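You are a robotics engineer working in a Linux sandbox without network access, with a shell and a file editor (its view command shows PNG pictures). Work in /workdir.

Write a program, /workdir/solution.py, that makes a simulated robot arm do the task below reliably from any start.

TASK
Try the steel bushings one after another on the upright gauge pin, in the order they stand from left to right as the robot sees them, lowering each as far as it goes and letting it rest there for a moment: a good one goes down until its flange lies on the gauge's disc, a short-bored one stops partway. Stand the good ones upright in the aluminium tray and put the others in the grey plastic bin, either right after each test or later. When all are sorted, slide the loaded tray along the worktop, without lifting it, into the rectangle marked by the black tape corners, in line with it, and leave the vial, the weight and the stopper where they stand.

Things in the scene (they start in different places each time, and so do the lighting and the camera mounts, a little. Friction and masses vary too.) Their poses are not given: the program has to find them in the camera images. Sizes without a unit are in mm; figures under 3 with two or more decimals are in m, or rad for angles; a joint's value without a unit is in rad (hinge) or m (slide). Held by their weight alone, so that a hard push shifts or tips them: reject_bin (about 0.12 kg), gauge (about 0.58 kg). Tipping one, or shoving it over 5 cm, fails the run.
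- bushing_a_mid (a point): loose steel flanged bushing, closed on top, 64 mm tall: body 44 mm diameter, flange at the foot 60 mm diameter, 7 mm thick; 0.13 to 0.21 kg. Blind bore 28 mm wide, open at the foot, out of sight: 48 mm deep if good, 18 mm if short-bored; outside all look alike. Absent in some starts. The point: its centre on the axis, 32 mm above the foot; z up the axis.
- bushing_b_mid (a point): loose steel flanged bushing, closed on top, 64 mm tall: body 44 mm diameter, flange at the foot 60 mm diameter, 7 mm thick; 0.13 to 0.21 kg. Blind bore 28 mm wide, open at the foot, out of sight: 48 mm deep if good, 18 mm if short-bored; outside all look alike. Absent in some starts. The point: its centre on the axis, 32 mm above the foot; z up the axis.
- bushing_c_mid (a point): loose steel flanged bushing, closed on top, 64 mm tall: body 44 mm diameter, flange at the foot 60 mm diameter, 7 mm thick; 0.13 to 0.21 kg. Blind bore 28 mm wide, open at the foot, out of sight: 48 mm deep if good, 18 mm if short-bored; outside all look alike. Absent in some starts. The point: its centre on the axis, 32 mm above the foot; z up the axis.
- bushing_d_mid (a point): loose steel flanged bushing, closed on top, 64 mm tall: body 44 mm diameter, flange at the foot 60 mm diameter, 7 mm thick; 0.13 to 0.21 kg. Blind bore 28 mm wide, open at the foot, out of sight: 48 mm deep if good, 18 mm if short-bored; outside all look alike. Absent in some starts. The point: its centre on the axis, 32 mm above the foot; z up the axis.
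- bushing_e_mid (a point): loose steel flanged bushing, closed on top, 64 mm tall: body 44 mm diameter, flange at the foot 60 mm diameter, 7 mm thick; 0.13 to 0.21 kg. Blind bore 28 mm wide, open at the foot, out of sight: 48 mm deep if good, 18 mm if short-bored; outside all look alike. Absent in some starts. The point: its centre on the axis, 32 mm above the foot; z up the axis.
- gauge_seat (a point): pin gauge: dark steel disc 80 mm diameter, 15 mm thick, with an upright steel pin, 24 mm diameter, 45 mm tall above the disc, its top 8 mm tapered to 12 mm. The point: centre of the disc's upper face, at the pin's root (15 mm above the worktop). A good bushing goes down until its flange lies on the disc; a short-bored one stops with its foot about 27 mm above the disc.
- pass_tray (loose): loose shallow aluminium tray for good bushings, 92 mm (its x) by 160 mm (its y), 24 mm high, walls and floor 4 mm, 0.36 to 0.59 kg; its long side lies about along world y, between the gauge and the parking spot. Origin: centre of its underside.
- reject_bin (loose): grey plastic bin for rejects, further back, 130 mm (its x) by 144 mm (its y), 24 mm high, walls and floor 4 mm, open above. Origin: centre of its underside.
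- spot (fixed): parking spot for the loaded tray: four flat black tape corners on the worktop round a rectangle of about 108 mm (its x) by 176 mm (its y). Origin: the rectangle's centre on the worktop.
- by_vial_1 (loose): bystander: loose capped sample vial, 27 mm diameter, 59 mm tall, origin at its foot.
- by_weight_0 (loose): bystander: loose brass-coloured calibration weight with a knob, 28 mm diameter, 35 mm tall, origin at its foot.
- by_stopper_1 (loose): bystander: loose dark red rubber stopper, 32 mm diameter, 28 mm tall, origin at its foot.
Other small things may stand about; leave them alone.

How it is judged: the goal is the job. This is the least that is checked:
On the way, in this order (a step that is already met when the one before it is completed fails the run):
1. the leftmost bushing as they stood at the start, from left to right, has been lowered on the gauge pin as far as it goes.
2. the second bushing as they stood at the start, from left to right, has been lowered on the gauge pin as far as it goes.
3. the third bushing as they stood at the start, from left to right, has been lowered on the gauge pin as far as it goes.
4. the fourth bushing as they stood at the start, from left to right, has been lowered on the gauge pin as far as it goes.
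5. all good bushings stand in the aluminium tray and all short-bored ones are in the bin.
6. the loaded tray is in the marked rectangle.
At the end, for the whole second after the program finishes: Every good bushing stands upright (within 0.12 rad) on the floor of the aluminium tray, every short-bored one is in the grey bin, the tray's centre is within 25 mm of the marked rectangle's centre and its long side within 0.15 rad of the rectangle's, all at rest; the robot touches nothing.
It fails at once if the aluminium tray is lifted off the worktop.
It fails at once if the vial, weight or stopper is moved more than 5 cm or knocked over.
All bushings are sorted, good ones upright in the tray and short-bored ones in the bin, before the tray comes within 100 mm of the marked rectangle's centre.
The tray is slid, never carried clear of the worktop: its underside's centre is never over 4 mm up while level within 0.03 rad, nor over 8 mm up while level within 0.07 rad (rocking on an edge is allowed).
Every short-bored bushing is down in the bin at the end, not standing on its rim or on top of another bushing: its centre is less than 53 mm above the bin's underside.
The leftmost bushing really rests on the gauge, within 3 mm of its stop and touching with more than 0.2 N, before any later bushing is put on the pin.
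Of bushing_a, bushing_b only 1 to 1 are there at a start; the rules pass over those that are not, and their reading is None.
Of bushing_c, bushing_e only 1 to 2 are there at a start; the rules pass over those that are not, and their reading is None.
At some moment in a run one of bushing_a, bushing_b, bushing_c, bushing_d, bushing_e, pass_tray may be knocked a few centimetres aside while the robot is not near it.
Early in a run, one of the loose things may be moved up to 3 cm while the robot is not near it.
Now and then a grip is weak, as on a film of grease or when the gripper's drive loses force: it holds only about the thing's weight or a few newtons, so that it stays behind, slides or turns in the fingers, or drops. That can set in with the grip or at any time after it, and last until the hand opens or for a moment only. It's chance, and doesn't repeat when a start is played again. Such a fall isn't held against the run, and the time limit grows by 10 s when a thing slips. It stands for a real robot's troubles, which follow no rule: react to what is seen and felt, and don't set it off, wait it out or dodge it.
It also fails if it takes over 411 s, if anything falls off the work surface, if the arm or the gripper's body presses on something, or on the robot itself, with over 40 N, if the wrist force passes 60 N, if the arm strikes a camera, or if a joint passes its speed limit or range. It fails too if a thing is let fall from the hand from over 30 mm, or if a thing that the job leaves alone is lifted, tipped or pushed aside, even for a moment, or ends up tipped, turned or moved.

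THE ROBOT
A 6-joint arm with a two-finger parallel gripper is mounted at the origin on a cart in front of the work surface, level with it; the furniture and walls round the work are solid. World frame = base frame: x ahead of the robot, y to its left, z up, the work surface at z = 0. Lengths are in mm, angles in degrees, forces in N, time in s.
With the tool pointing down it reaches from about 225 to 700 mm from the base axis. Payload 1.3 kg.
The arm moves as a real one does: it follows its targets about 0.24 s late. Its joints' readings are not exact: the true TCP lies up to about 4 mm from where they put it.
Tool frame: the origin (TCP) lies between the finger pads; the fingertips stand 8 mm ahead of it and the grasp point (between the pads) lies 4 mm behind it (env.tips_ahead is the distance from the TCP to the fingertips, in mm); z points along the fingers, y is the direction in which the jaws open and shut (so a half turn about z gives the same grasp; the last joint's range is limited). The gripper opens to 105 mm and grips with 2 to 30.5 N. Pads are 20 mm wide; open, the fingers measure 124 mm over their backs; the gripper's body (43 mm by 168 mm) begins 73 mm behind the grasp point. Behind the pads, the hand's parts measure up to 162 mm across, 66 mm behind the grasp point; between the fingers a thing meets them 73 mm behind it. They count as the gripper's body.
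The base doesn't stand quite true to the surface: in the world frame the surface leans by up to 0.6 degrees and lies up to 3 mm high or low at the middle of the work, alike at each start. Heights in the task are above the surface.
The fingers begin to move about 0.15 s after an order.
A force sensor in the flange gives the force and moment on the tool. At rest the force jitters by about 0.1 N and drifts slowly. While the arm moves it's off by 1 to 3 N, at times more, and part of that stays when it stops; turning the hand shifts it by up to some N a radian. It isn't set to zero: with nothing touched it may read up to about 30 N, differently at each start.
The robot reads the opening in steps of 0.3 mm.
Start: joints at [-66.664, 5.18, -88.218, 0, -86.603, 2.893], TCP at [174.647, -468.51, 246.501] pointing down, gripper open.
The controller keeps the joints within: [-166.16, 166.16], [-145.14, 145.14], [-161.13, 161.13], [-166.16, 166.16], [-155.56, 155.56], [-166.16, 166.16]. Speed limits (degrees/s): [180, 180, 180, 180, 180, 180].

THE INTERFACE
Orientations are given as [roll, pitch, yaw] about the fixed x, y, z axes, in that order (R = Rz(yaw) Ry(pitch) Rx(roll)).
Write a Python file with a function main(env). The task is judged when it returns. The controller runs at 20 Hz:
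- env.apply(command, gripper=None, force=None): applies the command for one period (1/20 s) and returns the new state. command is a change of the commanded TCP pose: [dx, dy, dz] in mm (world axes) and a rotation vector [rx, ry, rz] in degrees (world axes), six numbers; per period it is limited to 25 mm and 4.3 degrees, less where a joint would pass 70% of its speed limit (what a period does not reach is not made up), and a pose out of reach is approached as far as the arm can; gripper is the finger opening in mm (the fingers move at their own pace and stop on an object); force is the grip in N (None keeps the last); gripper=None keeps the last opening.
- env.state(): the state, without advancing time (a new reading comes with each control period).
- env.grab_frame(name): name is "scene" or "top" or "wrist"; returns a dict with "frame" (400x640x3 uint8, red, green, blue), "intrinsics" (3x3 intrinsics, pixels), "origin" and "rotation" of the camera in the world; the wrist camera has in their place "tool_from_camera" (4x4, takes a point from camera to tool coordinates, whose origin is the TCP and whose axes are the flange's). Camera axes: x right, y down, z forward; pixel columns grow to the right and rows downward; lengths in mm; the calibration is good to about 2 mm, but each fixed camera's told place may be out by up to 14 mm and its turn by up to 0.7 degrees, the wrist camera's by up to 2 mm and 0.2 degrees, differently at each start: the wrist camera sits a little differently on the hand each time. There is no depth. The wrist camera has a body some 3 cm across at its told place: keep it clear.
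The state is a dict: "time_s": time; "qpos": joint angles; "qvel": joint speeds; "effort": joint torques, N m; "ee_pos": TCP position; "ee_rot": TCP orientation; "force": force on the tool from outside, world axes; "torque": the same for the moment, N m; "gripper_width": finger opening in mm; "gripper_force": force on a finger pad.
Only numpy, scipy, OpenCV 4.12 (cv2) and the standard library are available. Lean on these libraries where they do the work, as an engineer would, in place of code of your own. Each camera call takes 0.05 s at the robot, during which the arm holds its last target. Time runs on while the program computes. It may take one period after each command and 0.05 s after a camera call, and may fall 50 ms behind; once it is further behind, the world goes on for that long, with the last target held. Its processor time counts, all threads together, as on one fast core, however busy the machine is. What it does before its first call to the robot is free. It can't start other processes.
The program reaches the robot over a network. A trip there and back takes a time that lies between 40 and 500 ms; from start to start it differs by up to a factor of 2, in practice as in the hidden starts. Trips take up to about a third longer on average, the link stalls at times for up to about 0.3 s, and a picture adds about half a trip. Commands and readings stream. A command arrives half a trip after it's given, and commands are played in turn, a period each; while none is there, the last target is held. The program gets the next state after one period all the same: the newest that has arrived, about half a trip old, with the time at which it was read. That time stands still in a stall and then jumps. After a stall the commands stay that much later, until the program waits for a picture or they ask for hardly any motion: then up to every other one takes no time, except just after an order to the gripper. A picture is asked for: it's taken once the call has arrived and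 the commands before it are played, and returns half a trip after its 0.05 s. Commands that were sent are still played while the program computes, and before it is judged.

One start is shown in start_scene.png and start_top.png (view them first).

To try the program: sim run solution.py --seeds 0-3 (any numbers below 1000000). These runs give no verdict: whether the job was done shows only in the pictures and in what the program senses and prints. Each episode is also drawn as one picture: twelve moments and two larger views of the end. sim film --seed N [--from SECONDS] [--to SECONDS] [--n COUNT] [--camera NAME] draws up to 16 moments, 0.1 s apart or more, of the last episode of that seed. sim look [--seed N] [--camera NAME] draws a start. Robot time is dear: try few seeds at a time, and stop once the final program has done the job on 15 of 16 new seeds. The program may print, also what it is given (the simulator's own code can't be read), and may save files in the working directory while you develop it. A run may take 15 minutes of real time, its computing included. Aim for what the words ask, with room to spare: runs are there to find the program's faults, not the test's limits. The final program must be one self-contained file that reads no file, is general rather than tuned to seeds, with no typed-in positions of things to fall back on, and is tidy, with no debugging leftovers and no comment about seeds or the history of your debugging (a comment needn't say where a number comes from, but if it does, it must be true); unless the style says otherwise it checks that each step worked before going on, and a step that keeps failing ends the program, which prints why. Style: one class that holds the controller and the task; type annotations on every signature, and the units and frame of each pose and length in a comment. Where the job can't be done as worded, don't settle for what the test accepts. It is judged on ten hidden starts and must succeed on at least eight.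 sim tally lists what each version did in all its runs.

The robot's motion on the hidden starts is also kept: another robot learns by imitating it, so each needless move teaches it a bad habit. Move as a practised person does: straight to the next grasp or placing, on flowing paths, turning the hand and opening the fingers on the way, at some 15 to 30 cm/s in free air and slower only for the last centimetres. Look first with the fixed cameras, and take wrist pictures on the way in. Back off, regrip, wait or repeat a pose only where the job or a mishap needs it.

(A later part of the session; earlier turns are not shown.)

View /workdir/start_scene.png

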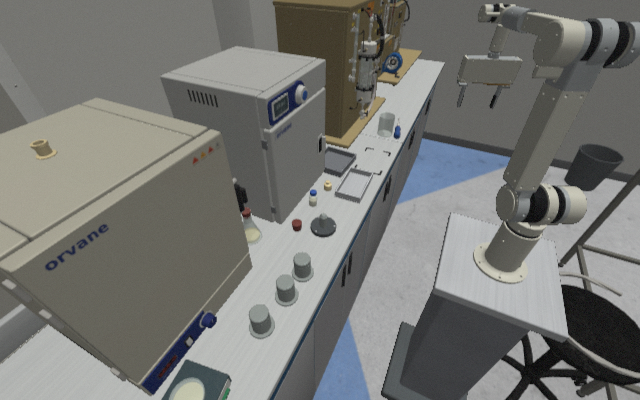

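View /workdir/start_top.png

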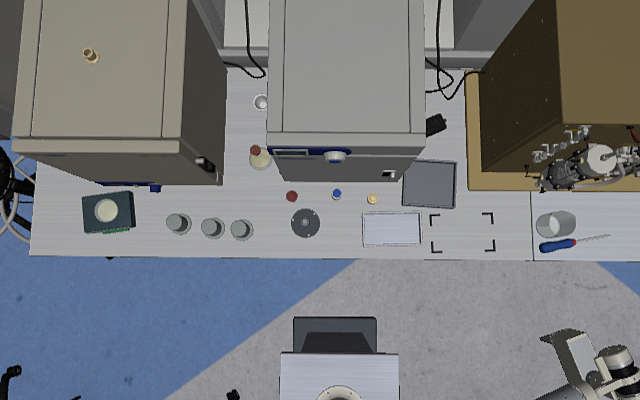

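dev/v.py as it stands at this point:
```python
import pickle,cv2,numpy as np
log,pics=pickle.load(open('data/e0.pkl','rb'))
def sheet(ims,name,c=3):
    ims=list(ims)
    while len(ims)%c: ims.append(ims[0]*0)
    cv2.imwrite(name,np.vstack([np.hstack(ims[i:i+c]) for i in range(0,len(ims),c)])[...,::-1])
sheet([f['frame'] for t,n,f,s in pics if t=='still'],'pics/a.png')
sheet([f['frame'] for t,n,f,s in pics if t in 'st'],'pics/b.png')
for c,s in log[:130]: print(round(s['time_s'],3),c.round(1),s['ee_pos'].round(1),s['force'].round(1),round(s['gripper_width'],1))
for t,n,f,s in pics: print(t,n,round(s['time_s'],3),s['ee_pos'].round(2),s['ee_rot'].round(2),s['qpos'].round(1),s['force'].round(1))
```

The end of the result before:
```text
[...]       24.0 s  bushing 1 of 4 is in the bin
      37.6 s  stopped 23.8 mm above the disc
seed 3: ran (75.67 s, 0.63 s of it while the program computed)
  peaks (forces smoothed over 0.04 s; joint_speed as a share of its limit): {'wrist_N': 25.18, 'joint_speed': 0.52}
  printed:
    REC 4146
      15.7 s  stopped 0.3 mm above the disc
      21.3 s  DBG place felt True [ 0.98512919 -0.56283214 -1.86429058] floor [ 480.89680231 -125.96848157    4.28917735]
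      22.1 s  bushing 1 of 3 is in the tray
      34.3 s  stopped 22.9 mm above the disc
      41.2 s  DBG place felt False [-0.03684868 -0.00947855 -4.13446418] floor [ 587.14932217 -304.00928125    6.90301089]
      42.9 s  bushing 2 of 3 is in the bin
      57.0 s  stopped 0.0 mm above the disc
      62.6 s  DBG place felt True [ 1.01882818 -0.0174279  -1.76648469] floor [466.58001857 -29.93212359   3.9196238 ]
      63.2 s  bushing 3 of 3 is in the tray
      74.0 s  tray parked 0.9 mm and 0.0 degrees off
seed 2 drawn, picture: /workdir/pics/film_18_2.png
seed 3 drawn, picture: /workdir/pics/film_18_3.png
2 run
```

View /workdir/pics/film_18_2.png

```bash
cd /workdir; cat > dev/show.py <<'E'
import pickle,sys,cv2,numpy as np
np.set_printoptions(precision=1,suppress=True,linewidth=200)
log,pics=pickle.load(open(f'data/r{sys.argv[1]}.pkl','rb'))
if len(sys.argv)>3:
    a,b=map(float,sys.argv[2:4]); k=int(sys.argv[4]) if len(sys.argv)>4 else 1
    for c,s,g,f in [l for l in log if a<=l[1]['time_s']<=b][::k]: print('%.2f'%s['time_s'],c,s['ee_pos'],s['ee_rot'],s['force'],'%.1f %.1f'%(s['gripper_width'],s['gripper_force']),g)
else:
    ims=[]
    for i,(n,f,s) in enumerate(pics):
        im=np.clip(f['frame'][...,::-1]*(1.4 if n=='wrist' else 1),0,255).astype('u1'); im=cv2.resize(im,(480,300),interpolation=cv2.INTER_AREA)
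        cv2.putText(im,'%d %.1f'%(i,s['time_s']),(5,20),0,.6,(0,0,255),2); ims.append(im)
    if len(sys.argv)>2: ims=ims[int(sys.argv[2]):]
    ims=ims[:24]
    while len(ims)%4: ims.append(ims[0]*0)
    cv2.imwrite('pics/a.png',np.vstack([np.hstack(ims[i:i+4]) for i in range(0,len(ims),4)]))
E
python3 dev/show.py 4146; python3 dev/show.py 4146 0 43 3; ls data
```

View /workdir/pics/a.png

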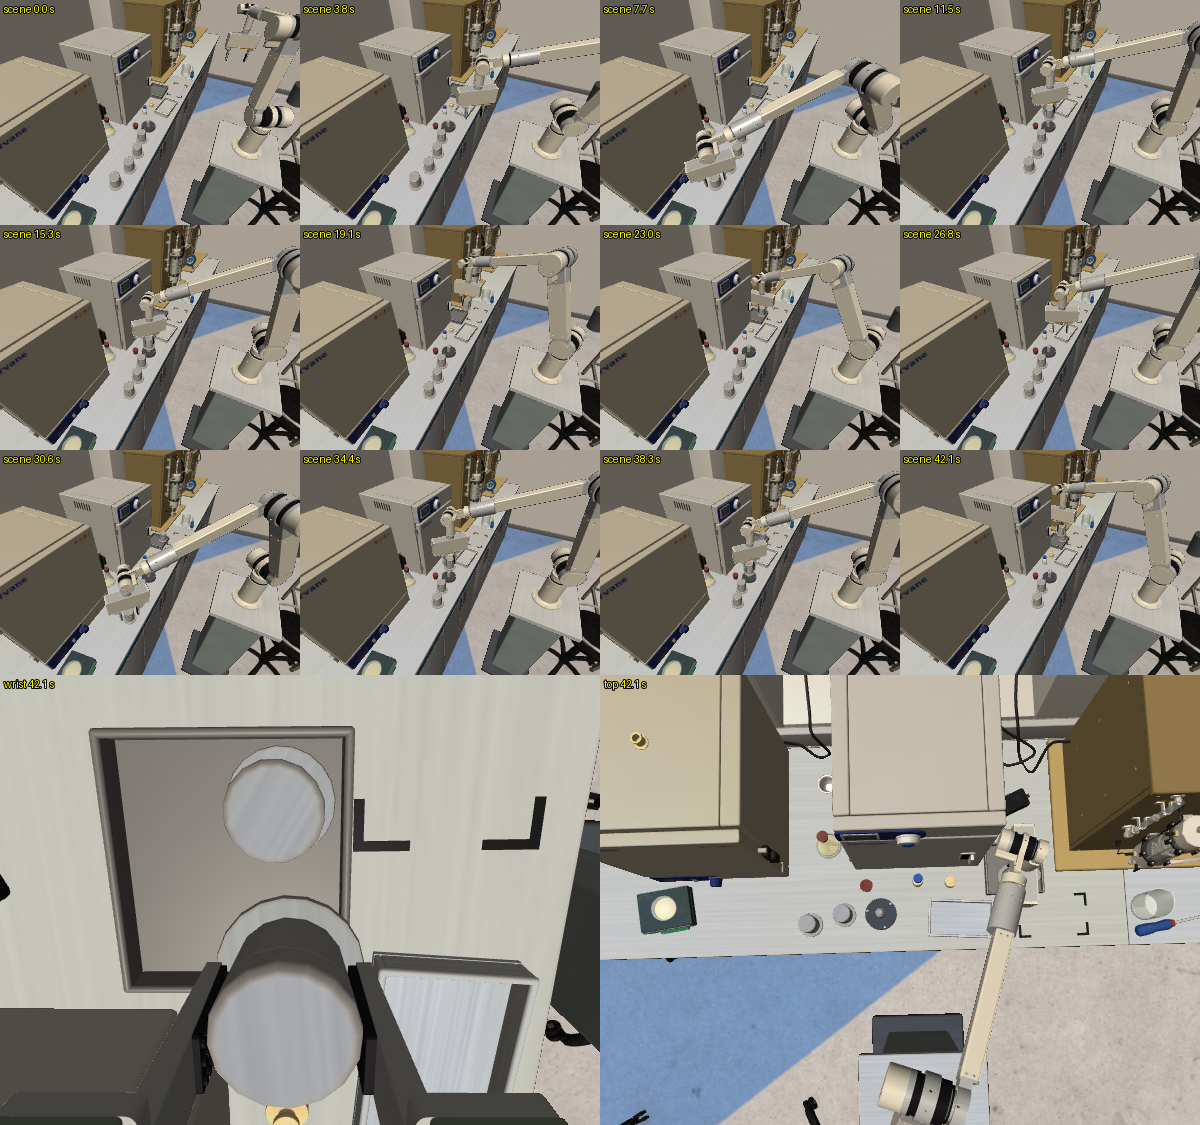

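```text
0.71 [ 174.9 -467.7  246.4] [ 174.7 -468.5  246.2] [-180.     0.   -69.6] [4.1 0.1 0.8] 105.1 0.0 None
0.85 [ 181.  -448.1  243.2] [ 174.7 -468.5  246.2] [-180.     0.   -69.6] [3.9 0.  0.9] 105.1 0.0 None
1.00 [ 194.4 -404.7  236.3] [ 174.7 -468.5  246.2] [-180.     0.   -69.6] [4.  0.1 0.9] 105.1 0.0 68.0
1.16 [ 206.9 -364.4  229.9] [ 174.7 -468.5  246.2] [-180.     0.   -69.6] [4.  0.  0.6] 105.1 0.0 68.0
1.26 [ 218.7 -326.3  223.8] [ 174.7 -468.5  246.2] [-180.     0.   -69.6] [4.2 0.3 0.7] 105.1 0.0 68.0
1.43 [ 230.5 -288.2  217.7] [ 175.2 -467.6  247.6] [-180.    -0.2  -69.5] [ 4.4 -0.7  0.7] 105.1 0.0 68.0
1.59 [ 242.3 -250.1  211.6] [ 181.6 -448.5  244.7] [-180.    -0.1  -69. ] [ 3.  -2.1  1.5] 101.5 0.0 68.0
1.69 [ 254.1 -212.   205.5] [ 188.9 -426.7  241.5] [-180.    -0.1  -68.4] [5.2 0.2 1.5] 82.3 0.0 68.0
1.82 [ 265.9 -173.9  199.4] [ 199.1 -395.6  237. ] [-180.    -0.1  -67.4] [ 4.2 -0.8 -0. ] 68.9 0.0 68.0
2.02 [ 277.7 -135.8  193.3] [ 215.4 -344.6  229.1] [-180.    -0.1  -65.8] [3.5 0.8 1. ] 68.1 0.0 68.0
2.20 [289.6 -97.7 187.2] [ 230.2 -297.9  221.6] [-179.9   -0.2  -64.4] [ 3.5  0.5 -0.1] 68.1 0.0 68.0
2.35 [301.4 -59.6 181.1] [ 242.6 -260.1  215.4] [-179.9   -0.3  -63.2] [4.5 0.6 0.1] 68.1 0.0 68.0
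2.51 [313.2 -21.5 175. ] [ 255.3 -219.9  208.9] [-179.9   -0.3  -62. ] [ 3.1 -1.   0.1] 68.1 0.0 68.0
2.64 [325.   16.6 168.9] [ 265.9 -186.   203.4] [-179.8   -0.3  -61. ] [ 5.6  0.8 -1.5] 68.1 0.0 68.0
2.80 [336.8  54.7 162.8] [ 278.  -145.7  196.8] [-179.9   -0.2  -59.7] [ 3.8 -1.3 -0.2] 68.1 0.0 68.0
2.94 [348.6  92.8 156.8] [ 289.3 -109.8  191.1] [-179.8   -0.2  -58.6] [ 3.1 -0.6 -0.8] 68.1 0.0 68.0
3.06 [360.4 130.9 150.7] [298.6 -80.4 186.7] [-179.7   -0.2  -57.7] [ 2.9 -1.1 -0.4] 68.1 0.0 68.0
3.21 [372.2 169.  144.6] [310.4 -42.4 182.1] [-179.5   -0.4  -56.5] [ 3.5 -1.2  0.6] 68.1 0.0 68.0
3.40 [384.  207.1 138.5] [323.5   6.  172.1] [-179.7   -0.2  -55. ] [ 2.8 -1.1 -0.1] 68.1 0.0 68.0
3.55 [395.8 245.2 132.4] [335.3  43.8 166.4] [-179.7   -0.1  -53.9] [2.5 1.5 0.6] 68.1 0.0 68.0
3.70 [407.6 283.2 126.3] [347.   81.8 160.8] [-179.7   -0.1  -52.7] [4.1 0.  0.2] 68.1 0.0 68.0
3.80 [419.4 321.3 120.2] [354.8 107.1 157. ] [-179.7   -0.1  -51.9] [ 4.3  1.1 -0.1] 68.1 0.0 68.0
4.00 [431.2 359.4 114.1] [370.5 157.9 149.5] [-179.7   -0.1  -50.4] [ 4.4 -1.3  0.9] 68.1 0.0 68.0
4.13 [443.  397.5 108. ] [380.9 191.8 144.5] [-179.7   -0.1  -49.3] [ 4.3 -0.4 -0.5] 68.1 0.0 68.0
4.30 [453.6 431.8 102.5] [394.  234.2 138.2] [-179.7   -0.   -48. ] [ 4.5 -0.4  0.7] 68.1 0.0 68.0
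4.43 [456.2 440.1 101.2] [404.6 268.2 133.1] [-179.7   -0.   -47. ] [ 3.1 -0.3  0.9] 68.1 0.0 68.0
4.58 [454.2 433.6 102.2] [416.5 306.5 127.4] [-179.7   -0.   -45.8] [ 3.9 -0.1  1.3] 68.1 0.0 68.0
4.72 [454.  433.1 102.3] [428.1 343.1 122. ] [-179.6   -0.   -44.7] [ 3.8  0.5 -0.1] 68.1 0.0 68.0
5.58 [454.2 433.1 102.1] [454.1 432.8 102.9] [-180.    0.  -42.] [3.9 0.  0.4] 68.1 0.0 68.0
5.76 [457.6 434.2  94.9] [454.1 433.  102.5] [-180.    0.  -42.] [4.4 0.2 0.6] 68.1 0.0 68.0
5.93 [463.3 436.   79.1] [454.  433.1 102.4] [-180.    0.  -42.] [4.4 0.2 0.4] 68.1 0.0 68.0
6.06 [463.7 436.1  63.8] [454.  433.1 102.3] [-180.    0.  -42.] [ 4.1 -0.   0.5] 68.1 0.0 68.0
6.22 [462.8 435.8  49.3] [454.  433.1 102.3] [-180.    0.  -42.] [4.1 0.1 0.4] 68.1 0.0 68.0
6.37 [462.8 435.8  35.1] [454.2 433.3 101.2] [179.9   0.  -42. ] [3.6 0.3 0.5] 68.1 0.0 68.0
6.48 [462.8 435.8  28.1] [455.9 435.1  96.6] [180.   0. -42.] [3.3 0.1 1.2] 68.1 0.0 68.0
6.63 [462.8 435.8  30.1] [459.8 436.4  84.3] [180.    0.  -41.9] [4.3 1.5 0.9] 68.1 0.0 68.0
6.78 [462.8 435.8  30.9] [463.5 437.7  71.9] [-179.8   -0.   -42. ] [4.1 0.3 0.4] 68.1 0.0 0.0
6.91 [462.8 435.8  30.9] [463.9 437.4  59.8] [-179.8   -0.   -42. ] [4.  0.1 0.6] 68.1 0.0 0.0
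7.13 [462.8 435.8  30.9] [463.  436.1  38.4] [180.   0. -42.] [ 4.4  0.1 -1.2] 68.1 0.0 0.0
7.28 [462.8 435.8  30.9] [462.7 435.8  31.8] [180.   0. -42.] [ 3.8 -0.4  0.4] 68.1 0.0 0.0
7.42 [462.8 435.8  30.9] [463.  436.   31.2] [-180.    0.  -42.] [3.2 0.1 0.4] 68.1 0.0 0.0
7.54 [462.8 435.8  30.9] [463.  436.   31.2] [-180.    0.  -42.] [ 3.2 -0.1  0.3] 58.7 0.0 0.0
7.70 [462.8 435.8  30.9] [463.1 436.1  31.2] [-179.9    0.   -42. ] [3.2 0.2 0.8] 44.2 14.0 0.0
7.88 [462.8 435.8  36.9] [463.1 436.1  31.2] [-179.9   -0.   -42. ] [3.3 0.1 1. ] 44.2 14.0 0.0
8.01 [462.8 435.8  59.1] [463.1 436.1  31.2] [-179.9   -0.   -42. ] [3.4 0.3 1. ] 44.2 14.0 0.0
8.17 [462.8 435.8  84. ] [463.  436.1  31.2] [-179.9    0.   -42. ] [3.5 0.5 0.9] 44.2 14.0 0.0
8.32 [462.8 435.8 106.1] [463.  436.1  31.2] [-179.9   -0.   -42. ] [3.2 0.3 1.6] 44.2 14.0 0.0
8.47 [463.3 425.3 122.2] [462.6 435.6  31.2] [179.9  -0.  -42. ] [3.7 0.6 1.5] 44.2 14.0 0.0
8.63 [465.1 385.9 122.1] [459.4 432.3  36.4] [179.1   0.  -42. ] [ 3.1  0.3 -2.3] 44.2 12.9 0.0
8.78 [467.  341.9 119.3] [461.  433.9  58.2] [179.5   0.  -42. ] [ 3.3  0.7 -2.2] 43.9 14.0 0.0
8.89 [468.8 302.7 119.3] [462.5 435.4  78.7] [179.8  -0.  -42. ] [ 4.1  0.1 -2. ] 43.9 14.0 0.0
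9.07 [470.5 263.6 119.3] [463.3 433.  105.4] [-179.9   -0.   -41.9] [ 3.6  1.5 -2.1] 43.9 14.0 0.0
9.18 [472.3 224.4 119.3] [465.5 424.5 117.1] [-179.6   -0.   -41.9] [ 4.2  1.1 -0.3] 43.9 14.0 0.0
9.32 [474.  185.3 119.3] [467.1 393.1 122.3] [-179.7   -0.   -41.9] [ 2.5 -0.6 -1.4] 43.9 14.0 0.0
9.48 [475.7 146.2 119.3] [469.2 351.9 122.6] [-179.8   -0.   -42. ] [ 3.7 -0.6 -0.3] 43.9 14.0 0.0
9.64 [477.5 107.  119.3] [471.3 310.3 122.6] [-179.8   -0.   -42. ] [ 3.   1.6 -1.6] 43.9 14.0 0.0
9.79 [478.8  78.4 119.3] [473.1 271.  122.6] [-179.8   -0.1  -42. ] [ 2.8  1.2 -1.3] 43.9 14.0 0.0
9.93 [478.8  78.6 119.3] [474.7 236.1 122.6] [-179.8   -0.1  -42. ] [ 4.8  0.1 -0.3] 43.9 14.0 0.0
10.11 [478.5  83.5 119.3] [476.9 188.2 122.6] [-179.8   -0.1  -42. ] [ 3.3  1.2 -1.7] 43.9 14.0 0.0
10.18 [478.5  83.5 119.3] [477.7 168.5 122.6] [-179.8   -0.1  -42. ] [ 3.4  0.7 -2.1] 43.9 14.0 0.0
11.18 [479.1  82.9 118.2] [478.6  83.7 119.4] [180.  -0. -42.] [ 4.   0.6 -1.2] 43.9 14.0 0.0
11.23 [482.9  78.7 109.5] [478.5  83.7 119.4] [180.  -0. -42.] [ 3.7 -0.  -1.2] 43.9 14.0 0.0
11.50 [485.1  76.4  99.4] [478.5  83.6 119.3] [180.  -0. -42.] [ 3.6  0.5 -1.6] 43.9 14.0 0.0
11.60 [484.2  77.3  92.9] [478.5  83.5 119.3] [180.  -0. -42.] [ 3.6  0.1 -1.6] 43.9 14.0 0.0
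11.77 [484.1  77.4  85.9] [479.1  83.1 119.3] [-179.9   -0.1  -42. ] [ 3.3  0.  -1.5] 43.9 14.0 0.0
11.92 [484.1  77.4  80.4] [481.5  81.2 117.2] [-179.7   -0.2  -42. ] [ 4.1  0.8 -1. ] 43.9 14.0 0.0
12.06 [484.1  77.4  79.3] [483.8  78.5 108.6] [-179.8   -0.1  -42. ] [ 3.4 -0.1 -1.3] 43.9 14.0 0.0
12.21 [484.1  77.4  78.8] [484.2  77.4  99.4] [-180.   -0.  -42.] [ 3.   0.3 -0.6] 43.9 14.0 0.0
12.39 [484.1  77.4  77.7] [484.2  77.3  90.4] [-180.   -0.  -42.] [ 3.6  0.6 -0.5] 43.9 14.0 0.0
12.55 [484.1  77.4  76.5] [484.1  77.3  83.9] [180.   0. -42.] [ 3.3  0.4 -1.3] 43.9 14.0 0.0
12.68 [484.1  77.4  75.4] [484.   77.3  81. ] [180.   0. -42.] [ 3.6  0.1 -1.5] 43.9 14.0 0.0
12.81 [484.1  77.4  74.2] [484.2  77.4  79.9] [-180.   -0.  -42.] [ 3.2  0.2 -0.7] 43.9 14.0 0.0
12.95 [484.1  77.4  72.5] [484.2  77.4  79. ] [-180.   -0.  -42.] [ 3.7  0.3 -1.6] 43.9 14.0 0.0
13.13 [484.1  77.4  66.8] [484.2  77.4  77.5] [-180.   -0.  -42.] [ 3.3  0.1 -1.1] 43.9 14.0 0.0
13.24 [484.1  77.4  58.9] [484.1  77.4  76.7] [-180.   -0.  -42.] [ 3.2  0.1 -1.4] 43.9 14.0 0.0
13.36 [484.1  77.4  53.4] [484.1  77.4  75.8] [-180.   -0.  -42.] [ 3.5  0.3 -1.4] 43.9 14.0 0.0
13.52 [484.1  77.4  52.3] [484.1  77.4  74.5] [-180.   -0.  -42.] [ 3.6  0.2 -1.3] 43.9 14.0 0.0
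13.70 [484.1  77.4  51.8] [484.3  77.4  71.6] [-180.   -0.  -42.] [ 3.7  0.3 -0.9] 43.9 14.0 0.0
13.84 [484.1  77.4  50.7] [484.2  77.4  66.4] [-180.   -0.  -42.] [ 3.6 -0.1 -1.2] 43.9 14.0 0.0
13.99 [484.1  77.4  49.5] [484.   77.3  59.7] [180.   0. -42.] [ 3.3  0.2 -0.9] 43.9 14.0 0.0
14.18 [484.1  77.4  48.4] [483.9  77.3  54.4] [180.   0. -42.] [ 3.6  0.4 -1.2] 43.9 14.0 0.0
14.29 [484.1  77.4  47.2] [484.1  77.4  53. ] [180.   0. -42.] [ 3.8  0.4 -1.6] 43.9 14.0 0.0
14.47 [484.1  77.4  46.2] [484.2  77.4  51.5] [-180.   -0.  -42.] [ 3.6 -0.1 -1.3] 43.9 14.0 0.0
14.61 [484.1  77.4  45.9] [484.3  77.4  50.8] [-180.   -0.  -42.] [2.6 0.4 1.5] 43.9 14.0 0.0
14.76 [484.1  77.4  46.1] [484.9  77.5  50.8] [-179.9   -0.1  -42. ] [1.5 0.2 5.3] 43.9 14.0 0.0
14.92 [484.1  77.4  49.6] [485.5  77.6  50.7] [-179.8   -0.1  -42. ] [ 0.8 -0.7  9.4] 43.9 14.0 0.0
15.75 [484.1  77.4  50. ] [486.4  77.8  50.7] [-179.7   -0.2  -42. ] [ 4.  -0.5 11. ] 43.9 14.0 0.0
15.94 [484.1  77.4  60.8] [486.4  77.8  50.7] [-179.7   -0.2  -42. ] [ 4.7 -0.4  9.8] 43.9 14.0 0.0
16.16 [484.1  77.4  84.6] [486.3  77.8  50.7] [-179.7   -0.2  -42. ] [ 4.9 -0.2  9.5] 43.9 14.0 0.0
16.32 [484.1  77.4 106.8] [486.3  77.8  50.7] [-179.7   -0.2  -42. ] [ 4.8 -0.2  9.8] 43.9 14.0 0.0
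16.47 [483.5  66.9 122.1] [486.2  77.8  50.8] [-179.7   -0.2  -42. ] [5.2 0.2 8. ] 43.9 14.0 0.0
16.62 [481.4  27.6 121.9] [482.2  77.   51.5] [179.6   0.3 -42. ] [ 4.6  1.1 -2.1] 43.9 14.0 0.0
16.76 [479.  -16.4 119.3] [480.5  76.7  65.4] [179.4   0.4 -42. ] [ 3.4 -0.1 -2.3] 43.9 14.0 0.0
16.85 [476.9 -55.4 119.3] [482.4  77.   80. ] [179.7   0.2 -42. ] [ 3.7  0.5 -3. ] 43.9 14.0 0.0
17.04 [474.8 -94.5 119.3] [484.   76.8 103.2] [180.    0.  -41.9] [ 3.7  1.  -1.2] 43.9 14.0 0.0
17.20 [ 473.2 -123.   119.3] [483.9  64.4 116. ] [-180.    -0.   -41.8] [ 3.9  2.1 -1.8] 43.9 14.0 0.0
17.36 [ 473.2 -122.8  119.3] [485.4  31.7 122.6] [-179.7   -0.3  -41.9] [ 3.7 -0.3 -1.1] 43.9 14.0 0.0
17.49 [ 473.5 -117.9  119.3] [483.6  -2.7 122.5] [-179.7   -0.2  -42. ] [ 3.4  0.8 -3.3] 43.9 14.0 0.0
17.64 [ 473.5 -117.9  119.3] [481.3 -42.  122.4] [-179.8   -0.3  -42. ] [ 4.2  0.4 -1.5] 43.9 14.0 0.0
18.52 [ 474.4 -118.8  119.2] [ 473.5 -117.6  119.4] [-180.    0.  -42.] [ 4.6 -0.2 -0.9] 43.9 14.0 0.0
18.68 [ 480.  -124.4  116.9] [ 473.5 -117.6  119.3] [-180.    0.  -42.] [ 4.6 -0.2 -1.1] 43.9 14.0 0.0
18.88 [ 483.3 -127.6  103.3] [ 473.5 -117.8  119.3] [-180.    0.  -42.] [ 4.4 -0.  -1.1] 43.9 14.0 0.0
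19.02 [ 482.  -126.3   83.5] [ 473.4 -117.9  119.3] [-180.    0.  -42.] [ 4.4  0.1 -1.1] 43.9 14.0 0.0
19.15 [ 481.9 -126.2   67.3] [ 474.2 -118.5  119.3] [-180.    0.  -42.] [ 3.9  0.3 -1.5] 43.9 14.0 0.0
19.27 [ 481.9 -126.2   58.1] [ 476.6 -121.   118.5] [180.   0. -42.] [ 2.9  0.2 -0.3] 43.9 14.0 0.0
19.43 [ 481.9 -126.2   52.8] [ 480.9 -124.9  112. ] [-180.   -0.  -42.] [ 2.9 -0.3 -0.3] 43.9 14.0 0.0
19.61 [ 481.9 -126.2   46.6] [ 484.2 -126.8   98.8] [-179.9   -0.2  -42. ] [ 3.6  0.5 -0.7] 43.9 14.0 0.0
19.78 [ 481.9 -126.2   44.1] [ 482.9 -126.6   82. ] [-179.9   -0.1  -42. ] [ 4.1 -1.5 -1. ] 43.9 14.0 0.0
19.91 [ 481.9 -126.2   44. ] [ 482.2 -126.4   70.9] [-180.    0.  -42.] [ 3.1  0.6 -1. ] 43.9 14.0 0.0
20.07 [ 481.9 -126.2   42.9] [ 482.  -126.4   61. ] [180.   0. -42.] [ 3.6  0.3 -1.8] 43.9 14.0 0.0
20.21 [ 481.9 -126.2   41.7] [ 482.1 -126.4   54.6] [-180.   -0.  -42.] [ 2.9 -0.1 -0.9] 43.9 14.0 0.0
20.30 [ 481.9 -126.2   40.6] [ 482.  -126.4   50.8] [-180.   -0.  -42.] [ 2.9  0.9 -1.8] 43.9 14.0 0.0
20.41 [ 481.9 -126.2   39.4] [ 481.8 -126.3   47.4] [180.   0. -42.] [ 3.4  0.5 -1.5] 43.9 14.0 0.0
20.67 [ 481.9 -126.2   38.3] [ 481.9 -126.4   43.8] [-180.   -0.  -42.] [ 3.5 -0.2 -1.1] 43.9 14.0 0.0
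20.83 [ 481.9 -126.2   37.7] [ 481.9 -126.4   42.3] [-180.   -0.  -42.] [ 3.5  0.1 -1.4] 43.9 14.0 0.0
20.97 [ 481.9 -126.2   37.9] [ 481.9 -126.4   41.2] [-180.   -0.  -42.] [ 3.9  0.5 -1.3] 43.9 14.0 0.0
21.13 [ 481.9 -126.2   37.9] [ 482.  -126.5   40.3] [-180.   -0.  -42.] [3.2 0.7 1.7] 43.9 14.0 0.0
21.29 [ 481.9 -126.2   37.9] [ 482.6 -126.7   40.3] [-180.    -0.1  -42. ] [2.1 0.3 6. ] 43.9 14.0 0.0
21.43 [ 481.9 -126.2   39.1] [ 483.  -126.8   40.2] [-179.9   -0.2  -42. ] [2.3 0.7 7.9] 43.9 14.0 55.0
21.59 [ 481.9 -126.2   39.1] [ 483.1 -126.8   40.2] [-179.9   -0.2  -42. ] [2.  0.5 8.3] 43.9 14.0 55.0
21.74 [ 481.9 -126.2   39.1] [ 483.1 -126.8   40.2] [-179.9   -0.2  -42. ] [2.2 0.3 8.4] 43.9 14.0 55.0
21.89 [ 481.9 -126.2   39.1] [ 483.1 -126.8   40.2] [-179.9   -0.2  -42. ] [2.3 0.3 8.4] 43.9 14.0 55.0
21.97 [ 481.9 -126.2   39.1] [ 483.1 -126.8   40.2] [-179.9   -0.2  -42. ] [2.2 0.5 8.4] 43.9 14.0 55.0
22.15 [ 481.9 -126.2   39.5] [ 482.2 -126.6   38.8] [-180.    -0.1  -42. ] [ 3.7 -0.1  0.3] 54.5 0.0 55.0
22.28 [ 481.9 -126.2   50.4] [ 482.2 -126.6   38.8] [180.   -0.1 -42. ] [3.7 0.4 0.6] 55.0 0.0 55.0
22.43 [ 481.9 -126.2   74.4] [ 481.9 -126.6   38.8] [180.  -0. -42.] [3.6 0.3 0.7] 55.0 0.0 55.0
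22.58 [ 481.9 -125.4   96.3] [ 481.8 -126.4   38.8] [180.  -0. -42.] [3.8 0.  0.6] 55.0 0.0 55.0
22.73 [ 481.9 -104.7  106.5] [ 481.7 -126.4   38.8] [180.   0. -42.] [3.9 0.1 0.5] 55.0 0.0 55.0
22.88 [482.  -58.9 103.6] [ 479.4 -125.9   39.4] [179.7   0.4 -42. ] [ 4.1  0.1 -0.6] 55.0 0.0 68.0
23.02 [482.1 -16.4 102.3] [ 478.4 -125.7   52.1] [179.7   0.5 -42. ] [ 4.6  0.2 -0.6] 55.0 0.0 68.0
23.22 [482.1  23.8 102.3] [ 481.6 -126.2   79.9] [180.    0.1 -42. ] [ 4.6 -0.1  0.3] 55.0 0.0 68.0
23.38 [482.2  64.  102.3] [ 482.4 -116.3   96.9] [-180.    -0.1  -42.1] [ 3.8 -1.  -0.2] 55.0 0.0 68.0
23.48 [482.3 104.2 102.3] [ 484.9 -100.8  103.3] [-179.8   -0.3  -42.1] [ 4.4 -0.4  0.5] 61.2 0.0 68.0
23.61 [482.3 144.4 102.3] [486.  -68.3 105.6] [-179.8   -0.3  -42.1] [ 4.4 -0.4  0.2] 67.6 0.0 68.0
23.76 [482.4 184.5 102.3] [485.9 -28.  105.4] [-179.8   -0.2  -42. ] [ 4.8 -0.3  0.4] 68.1 0.0 68.0
23.92 [482.5 224.7 102.3] [485.8  14.6 105.4] [-179.8   -0.2  -42. ] [4.1 1.2 1. ] 68.1 0.0 68.0
24.12 [482.5 264.9 102.3] [484.3  68.  106.3] [-179.7   -0.3  -42. ] [ 3.   0.6 -0.2] 68.1 0.0 68.0
24.26 [482.6 305.1 102.3] [484.3 105.  106.6] [-179.6   -0.2  -42. ] [3.9 0.6 0.1] 68.1 0.0 68.0
24.40 [482.7 344.5 102.3] [484.3 142.1 106.8] [-179.6   -0.2  -42. ] [ 3.1 -0.3  0.2] 68.1 0.0 68.0
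24.58 [482.7 364.  102.3] [484.4 190.8 107.1] [-179.6   -0.2  -42. ] [ 3.8 -0.2  1.3] 68.1 0.0 68.0
24.67 [482.7 358.3 102.3] [484.4 212.7 107.2] [-179.6   -0.2  -41.9] [ 4.6 -0.4  0.6] 68.1 0.0 68.0
24.82 [482.7 356.  102.3] [484.1 249.1 107.3] [-179.6   -0.1  -42. ] [ 3.9  0.5 -0.7] 68.1 0.0 68.0
24.98 [482.7 356.  102.3] [484.3 288.3 107.7] [-179.6   -0.1  -42. ] [ 3.2  2.1 -0.7] 68.1 0.0 68.0
25.85 [484.1 354.6  98.6] [482.7 355.8 102.5] [180.   0. -42.] [ 3.8 -0.2  0.6] 68.1 0.0 68.0
26.03 [489.  349.8  84.6] [482.7 355.8 102.4] [180.   0. -42.] [ 3.5 -0.1  0.5] 68.1 0.0 68.0
26.23 [490.8 348.   68.5] [482.7 355.9 102.3] [180.   0. -42.] [ 3.8 -0.   0.2] 68.1 0.0 68.0
26.38 [489.9 348.9  54. ] [482.6 355.9 102.2] [180.   0. -42.] [ 3.9 -0.1  0.5] 68.1 0.0 68.0
26.52 [489.8 349.   39.5] [483.8 356.6  99.9] [-179.9   -0.   -41.9] [3.  0.3 0.3] 68.1 0.0 68.0
26.66 [489.8 349.   28.9] [487.8 354.4  92.1] [-179.7   -0.   -41.9] [3.8 0.9 0.7] 68.1 0.0 68.0
26.80 [489.8 349.   29. ] [489.7 350.8  78.9] [-179.9   -0.   -42. ] [ 4.4 -0.   0.6] 68.1 0.0 68.0
26.98 [489.8 349.   30.8] [490.  349.3  63. ] [-180.    0.  -42.] [ 3.6 -0.1  0.3] 68.1 0.0 68.0
27.12 [489.8 349.   30.8] [490.  349.2  49.5] [-180.    0.  -42.] [3.6 0.2 0.5] 68.1 0.0 0.0
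27.17 [489.8 349.   30.8] [489.9 349.2  45.8] [-180.    0.  -42.] [ 3.4 -0.4  0.2] 68.1 0.0 0.0
27.30 [489.8 349.   30.8] [489.6 348.9  35.6] [179.9   0.  -42. ] [ 2.9  0.4 -0.3] 68.1 0.0 0.0
27.53 [489.8 349.   30.8] [489.8 349.1  30.9] [180.   0. -42.] [3.  0.2 0.1] 68.1 0.0 0.0
27.73 [489.8 349.   30.8] [489.9 349.1  30.9] [-180.    0.  -42.] [ 3.2 -0.1  0.1] 47.0 0.0 0.0
27.86 [489.8 349.   31.3] [490.  349.2  30.9] [-180.   -0.  -42.] [ 2.8 -0.2  0.6] 43.4 14.0 0.0
28.01 [489.8 349.   42.7] [490.  349.2  30.9] [-180.   -0.  -42.] [2.8 0.  0.6] 43.4 14.0 0.0
28.18 [489.8 349.   67.9] [490.  349.2  30.9] [-180.   -0.  -42.] [2.8 0.1 0.5] 43.4 14.0 0.0
28.31 [489.8 349.   91.3] [490.  349.2  30.9] [-180.   -0.  -42.] [2.9 0.2 0.5] 43.4 14.0 0.0
28.47 [489.8 348.2 113. ] [489.8 349.   30.9] [180.   0. -42.] [ 3.1  0.4 -0.1] 43.4 14.0 0.0
28.60 [488.7 327.7 123.7] [487.1 346.9  32. ] [179.3   0.1 -42. ] [ 3.8 -0.  -3.1] 43.4 14.0 0.0
28.77 [486.3 282.4 120.6] [487.4 347.2  50.9] [179.4   0.1 -42. ] [ 4.   0.4 -1. ] 43.4 14.0 0.0
28.93 [484.1 240.4 119.3] [489.1 348.5  72.1] [179.8   0.  -42. ] [ 3.3  0.1 -2.4] 43.4 14.0 0.0
29.07 [481.9 200.7 119.3] [489.8 348.7  93.8] [180.   0. -42.] [ 3.   0.1 -2.8] 43.4 14.0 0.0
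29.23 [479.8 161.  119.3] [490.3 344.7 111.4] [-179.9   -0.   -42. ] [ 2.7  0.5 -3. ] 43.4 14.0 0.0
29.38 [477.7 121.2 119.3] [490.8 324.6 121.7] [-179.7   -0.1  -41.9] [ 4.   1.2 -0.1] 43.4 14.0 0.0
29.52 [475.8  85.5 119.3] [488.9 287.5 122.4] [-179.9   -0.   -42. ] [ 2.8  0.2 -1.4] 43.4 14.0 0.0
29.63 [475.4  76.8 119.3] [487.5 258.7 122.3] [-179.9   -0.   -42. ] [ 3.7  0.6 -2.8] 43.4 14.0 0.0
29.76 [475.7  83.6 119.3] [485.9 225.4 122.3] [-179.9   -0.   -42. ] [ 4.4  0.9 -2.1] 43.4 14.0 0.0
29.98 [475.7  84.2 119.3] [483.  167.9 122.2] [-179.9   -0.1  -42. ] [ 3.5  0.1 -0.7] 43.4 14.0 0.0
31.04 [475.8  84.  119.1] [475.8  84.2 119.3] [180.  -0. -42.] [ 3.7  0.5 -1.2] 43.4 14.0 0.0
31.21 [478.1  81.1 113. ] [475.7  84.2 119.3] [180.  -0. -42.] [ 3.7  0.6 -1.4] 43.4 14.0 0.0
31.32 [481.8  76.1 100.8] [475.7  84.2 119.3] [180.  -0. -42.] [ 3.6  0.6 -1.4] 43.4 14.0 0.0
31.52 [482.1  75.7  93.1] [475.7  84.2 119.3] [180.  -0. -42.] [ 3.7  0.6 -1.3] 43.4 14.0 0.0
31.66 [481.5  76.5  86.6] [476.1  83.9 119.2] [-179.9   -0.   -42. ] [ 3.4  0.6 -1.1] 43.4 14.0 0.0
31.82 [481.5  76.5  79.6] [478.9  81.7 117.1] [-179.6   -0.3  -42. ] [ 3.3  0.6 -0.8] 43.4 14.0 0.0
31.95 [481.5  76.5  75.6] [480.7  78.4 107.9] [-179.8   -0.2  -42. ] [ 4.2  0.2 -1.4] 43.4 14.0 0.0
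32.12 [481.5  76.5  75.3] [481.4  76.5  97. ] [-180.   -0.  -42.] [ 3.5  0.1 -0.8] 43.4 14.0 0.0
32.27 [481.5  76.5  74.4] [481.6  76.4  89.5] [-180.   -0.  -42.] [ 3.7  0.3 -1.4] 43.4 14.0 0.0
32.40 [481.5  76.5  73.3] [481.6  76.4  84.1] [-180.   -0.  -42.] [ 3.  -0.2 -1.2] 43.4 14.0 0.0
32.56 [481.5  76.5  72.1] [481.5  76.4  78.9] [180.   0. -42.] [ 3.5 -0.2 -1.5] 43.4 14.0 0.0
32.71 [481.5  76.5  71. ] [481.5  76.4  76.4] [180.   0. -42.] [ 4.   0.2 -0.8] 43.4 14.0 0.0
32.83 [481.5  76.5  69.8] [481.6  76.4  75.3] [-180.   -0.  -42.] [ 3.5  0.2 -0.9] 43.4 14.0 0.0
33.02 [481.5  76.5  67.1] [481.6  76.4  74. ] [-180.   -0.  -42.] [ 3.5  0.4 -0.7] 43.4 14.0 0.0
33.15 [481.5  76.5  60.1] [481.8  76.5  73.7] [-180.   -0.  -42.] [3.4 0.3 1.5] 43.4 14.0 0.0
33.30 [481.5  76.5  54.9] [482.4  76.6  73.6] [-179.9   -0.1  -42. ] [2.9 0.5 4.8] 43.4 14.0 0.0
33.45 [481.5  76.5  72.4] [483.   76.7  73.6] [-179.8   -0.2  -42. ] [ 1.9 -0.6  8.7] 43.4 14.0 0.0
33.60 [481.5  76.5  72.4] [483.8  76.9  73.5] [-179.7   -0.2  -42. ] [ 0.7 -0.6 12.7] 43.4 14.0 0.0
34.53 [481.5  76.5  77.9] [484.   76.1  71.1] [-179.9   -0.1  -42.1] [7.  1.2 5.1] 42.8 14.0 0.0
34.67 [481.5  76.5  98.1] [483.4  76.   71.2] [-179.9   -0.1  -42.1] [6.1 0.3 3.4] 42.8 14.0 0.0
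34.81 [481.6  72.6 118.7] [482.4  75.9  71.2] [180.    0.  -42.1] [6.3 0.8 2.3] 42.8 14.0 0.0
34.96 [481.9  42.1 123. ] [481.3  75.7  71.3] [179.9   0.1 -42.1] [6.  0.3 0.7] 42.8 14.0 0.0
35.05 [482.5  -3.5 119.6] [480.1  75.5  71.6] [179.8   0.2 -42.1] [ 4.6  0.5 -2.4] 42.8 14.0 0.0
35.23 [483.  -43.  119.3] [477.4  75.3  79.7] [179.5   0.4 -42.1] [ 3.9 -0.3 -3.1] 42.8 14.0 0.0
35.38 [483.4 -82.  119.3] [479.5  75.9  97.7] [179.8   0.2 -42. ] [ 3.5  1.  -1.5] 42.8 14.0 0.0
35.58 [ 483.9 -120.9  119.3] [482.1  59.1 116.7] [-179.9   -0.   -44. ] [ 3.3  2.6 -0.2] 42.8 14.0 0.0
35.67 [ 484.4 -159.9  119.3] [483.3  39.8 119.7] [-179.9   -0.1  -46.3] [ 5.4  0.5 -0.1] 42.8 14.0 0.0
35.83 [ 485.4 -198.5  119.3] [484.7   1.9 121. ] [-179.8   -0.1  -50.8] [ 4.4  0.3 -1. ] 42.8 14.0 0.0
36.04 [ 500.  -229.6  119.3] [484.7 -53.2 123. ] [-179.7   -0.2  -57.4] [ 3.9  0.6 -0.6] 42.8 14.0 0.0
36.18 [ 531.8 -251.   119.3] [485.3 -89.4 123.4] [-179.6   -0.2  -61.7] [ 4.4  2.1 -1. ] 42.8 14.0 0.0
36.33 [ 553.8 -267.3  119.3] [ 485.9 -128.   123.6] [-179.6   -0.2  -66.3] [ 3.9  1.4 -1.4] 42.8 14.0 0.0
36.42 [ 553.6 -267.2  119.3] [ 486.2 -151.7  123.7] [-179.6   -0.2  -69.1] [ 3.7 -0.2 -1.4] 42.8 14.0 0.0
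36.62 [ 550.1 -264.2  119.3] [ 492.1 -198.2  124.2] [-179.7   -0.2  -75.4] [ 1.3  1.  -0.6] 42.8 14.0 0.0
36.76 [ 550.1 -264.2  119.3] [ 509.3 -225.6  125.2] [-179.6   -0.2  -80.7] [ 3.1 -0.2 -1.3] 42.8 14.0 0.0
37.87 [ 551.1 -265.4  119.2] [ 550.  -264.1  119.3] [180.   0. -90.] [ 4.6 -0.2 -1.2] 42.8 14.0 0.0
37.92 [ 559.2 -274.2  118.3] [ 550.  -264.1  119.3] [180.   0. -90.] [ 4.6 -0.3 -1.2] 42.8 14.0 0.0
38.19 [ 571.3 -287.5  116.9] [ 550.  -264.1  119.3] [180.   0. -90.] [ 4.3 -0.5 -1.3] 42.8 14.0 0.0
38.33 [ 581.7 -299.   115.7] [ 550.  -264.1  119.3] [180.   0. -90.] [ 4.6 -0.3 -1.1] 42.8 14.0 0.0
38.48 [ 589.3 -307.3  110.3] [ 550.6 -265.3  119.3] [180.   -0.2 -90. ] [ 4.2 -0.2 -1. ] 42.8 14.0 0.0
38.63 [ 589.2 -307.2   93.2] [ 554.5 -271.3  119. ] [180.   -1.1 -90.1] [ 4.  -0.8 -0.7] 42.8 14.0 0.0
38.77 [ 587.9 -305.8   74.2] [ 562.3 -280.   118. ] [-180.    -2.6  -90.2] [ 2.6  0.  -1. ] 42.8 14.0 0.0
38.89 [ 587.9 -305.8   59.9] [ 571.1 -288.7  116.8] [180.   -4.3 -90.1] [ 3.  -0.7 -0.7] 42.8 14.0 0.0
38.98 [ 587.9 -305.8   52.9] [ 576.9 -294.4  115.9] [180.   -5.5 -90.1] [ 3.6 -0.4 -0.6] 42.8 14.0 0.0
39.23 [ 587.9 -305.8   47.2] [ 588.  -305.3  103. ] [-179.9   -7.6  -90. ] [ 4.1  0.7 -1.7] 42.8 14.0 0.0
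39.38 [ 587.9 -305.8   41.8] [ 589.9 -306.6   88.8] [-179.7   -7.8  -90. ] [ 4.5  0.3 -1. ] 42.8 14.0 0.0
39.54 [ 587.9 -305.8   40.6] [ 588.5 -306.    70.6] [-180.    -7.7  -90. ] [ 4.1 -0.4 -1.3] 42.8 14.0 0.0
39.69 [ 587.9 -305.8   40.2] [ 588.1 -305.9   59.4] [180.   -7.7 -90. ] [ 3.8 -0.2 -1.3] 42.8 14.0 0.0
39.81 [ 587.9 -305.8   39.1] [ 588.2 -305.9   53.7] [-180.    -7.7  -90. ] [ 3.2 -0.2 -1.2] 42.8 14.0 0.0
39.98 [ 587.9 -305.8   37.9] [ 588.  -305.8   46.2] [-180.    -7.7  -90. ] [ 4.6 -0.8 -1.1] 42.8 14.0 0.0
40.08 [ 587.9 -305.8   36.7] [ 587.9 -305.8   43.4] [180.   -7.7 -90. ] [ 4.9 -0.1 -1.9] 42.8 14.0 0.0
40.23 [ 587.9 -305.8   35.6] [ 588.  -305.8   41.6] [-180.    -7.7  -90. ] [ 4.1 -0.  -1.6] 42.8 14.0 0.0
40.41 [ 587.9 -305.8   34.5] [ 588.  -305.8   40.2] [-180.    -7.7  -90. ] [ 4.1 -0.4 -1.4] 42.8 14.0 0.0
40.58 [ 587.9 -305.8   34.3] [ 588.  -305.8   38.8] [-180.    -7.7  -90. ] [ 4.1 -1.  -1.5] 42.8 14.0 0.0
40.67 [ 587.9 -305.8   34.5] [ 588.  -305.8   38.1] [-180.    -7.7  -90. ] [ 4.2 -0.8 -1.3] 42.8 14.0 0.0
40.84 [ 587.9 -305.8   34.5] [ 588.  -305.8   36.7] [-180.    -7.7  -90. ] [ 4.   0.  -0.6] 42.8 14.0 0.0
41.02 [ 587.9 -305.8   34.5] [ 587.9 -305.8   35.4] [180.   -7.7 -90. ] [ 4.1 -0.5 -0.7] 42.8 14.0 0.0
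41.14 [ 587.9 -305.8   34.5] [ 587.9 -305.8   34.7] [180.   -7.7 -90. ] [ 4.  -0.4 -0.7] 42.8 14.0 0.0
41.33 [ 587.9 -305.8   34.5] [ 587.9 -305.8   34.5] [180.   -7.7 -90. ] [ 4.  -0.4 -1.2] 42.8 14.0 0.0
41.45 [ 587.9 -305.8   34.5] [ 587.9 -305.8   34.5] [-180.    -7.7  -90. ] [ 4.3 -0.5 -1.2] 42.8 14.0 0.0
42.28 [ 587.9 -305.8   34.5] [ 587.9 -305.8   34.5] [-180.    -7.7  -90. ] [ 4.2 -0.3 -1.4] 42.8 14.0 55.0
42.42 [ 587.9 -305.8   34.5] [ 587.9 -305.8   34.5] [-180.    -7.7  -90. ] [ 4.4 -0.4 -1.5] 42.8 14.0 55.0
42.62 [ 587.9 -305.8   34.5] [ 587.9 -305.8   34.5] [-180.    -7.7  -90. ] [ 4.3 -0.3 -1.2] 42.8 14.0 55.0
42.77 [ 587.9 -305.8   34.5] [ 588.  -305.8   34.5] [-180.    -7.7  -90. ] [ 4.4 -0.2 -0.8] 43.1 1.2 55.0
42.80 [ 587.9 -305.8   34.5] [ 588.1 -305.9   34.8] [-180.    -7.7  -90. ] [ 4.6 -0.8  0.9] 46.7 0.0 55.0
42.95 [ 587.9 -305.8   36.5] [ 588.1 -305.9   34.7] [-180.    -7.7  -90. ] [ 4.1 -0.2 -0.2] 54.8 0.0 55.0
e0.pkl
e1.pkl
r1148.pkl
r355.pkl
r4146.pkl
r4700.pkl
s0.pkl
s1.pkl
s10.pkl
s11.pkl
s2.pkl
s3.pkl
s4.pkl
s5.pkl
s6.pkl
s7.pkl
s8.pkl
s9.pkl
```

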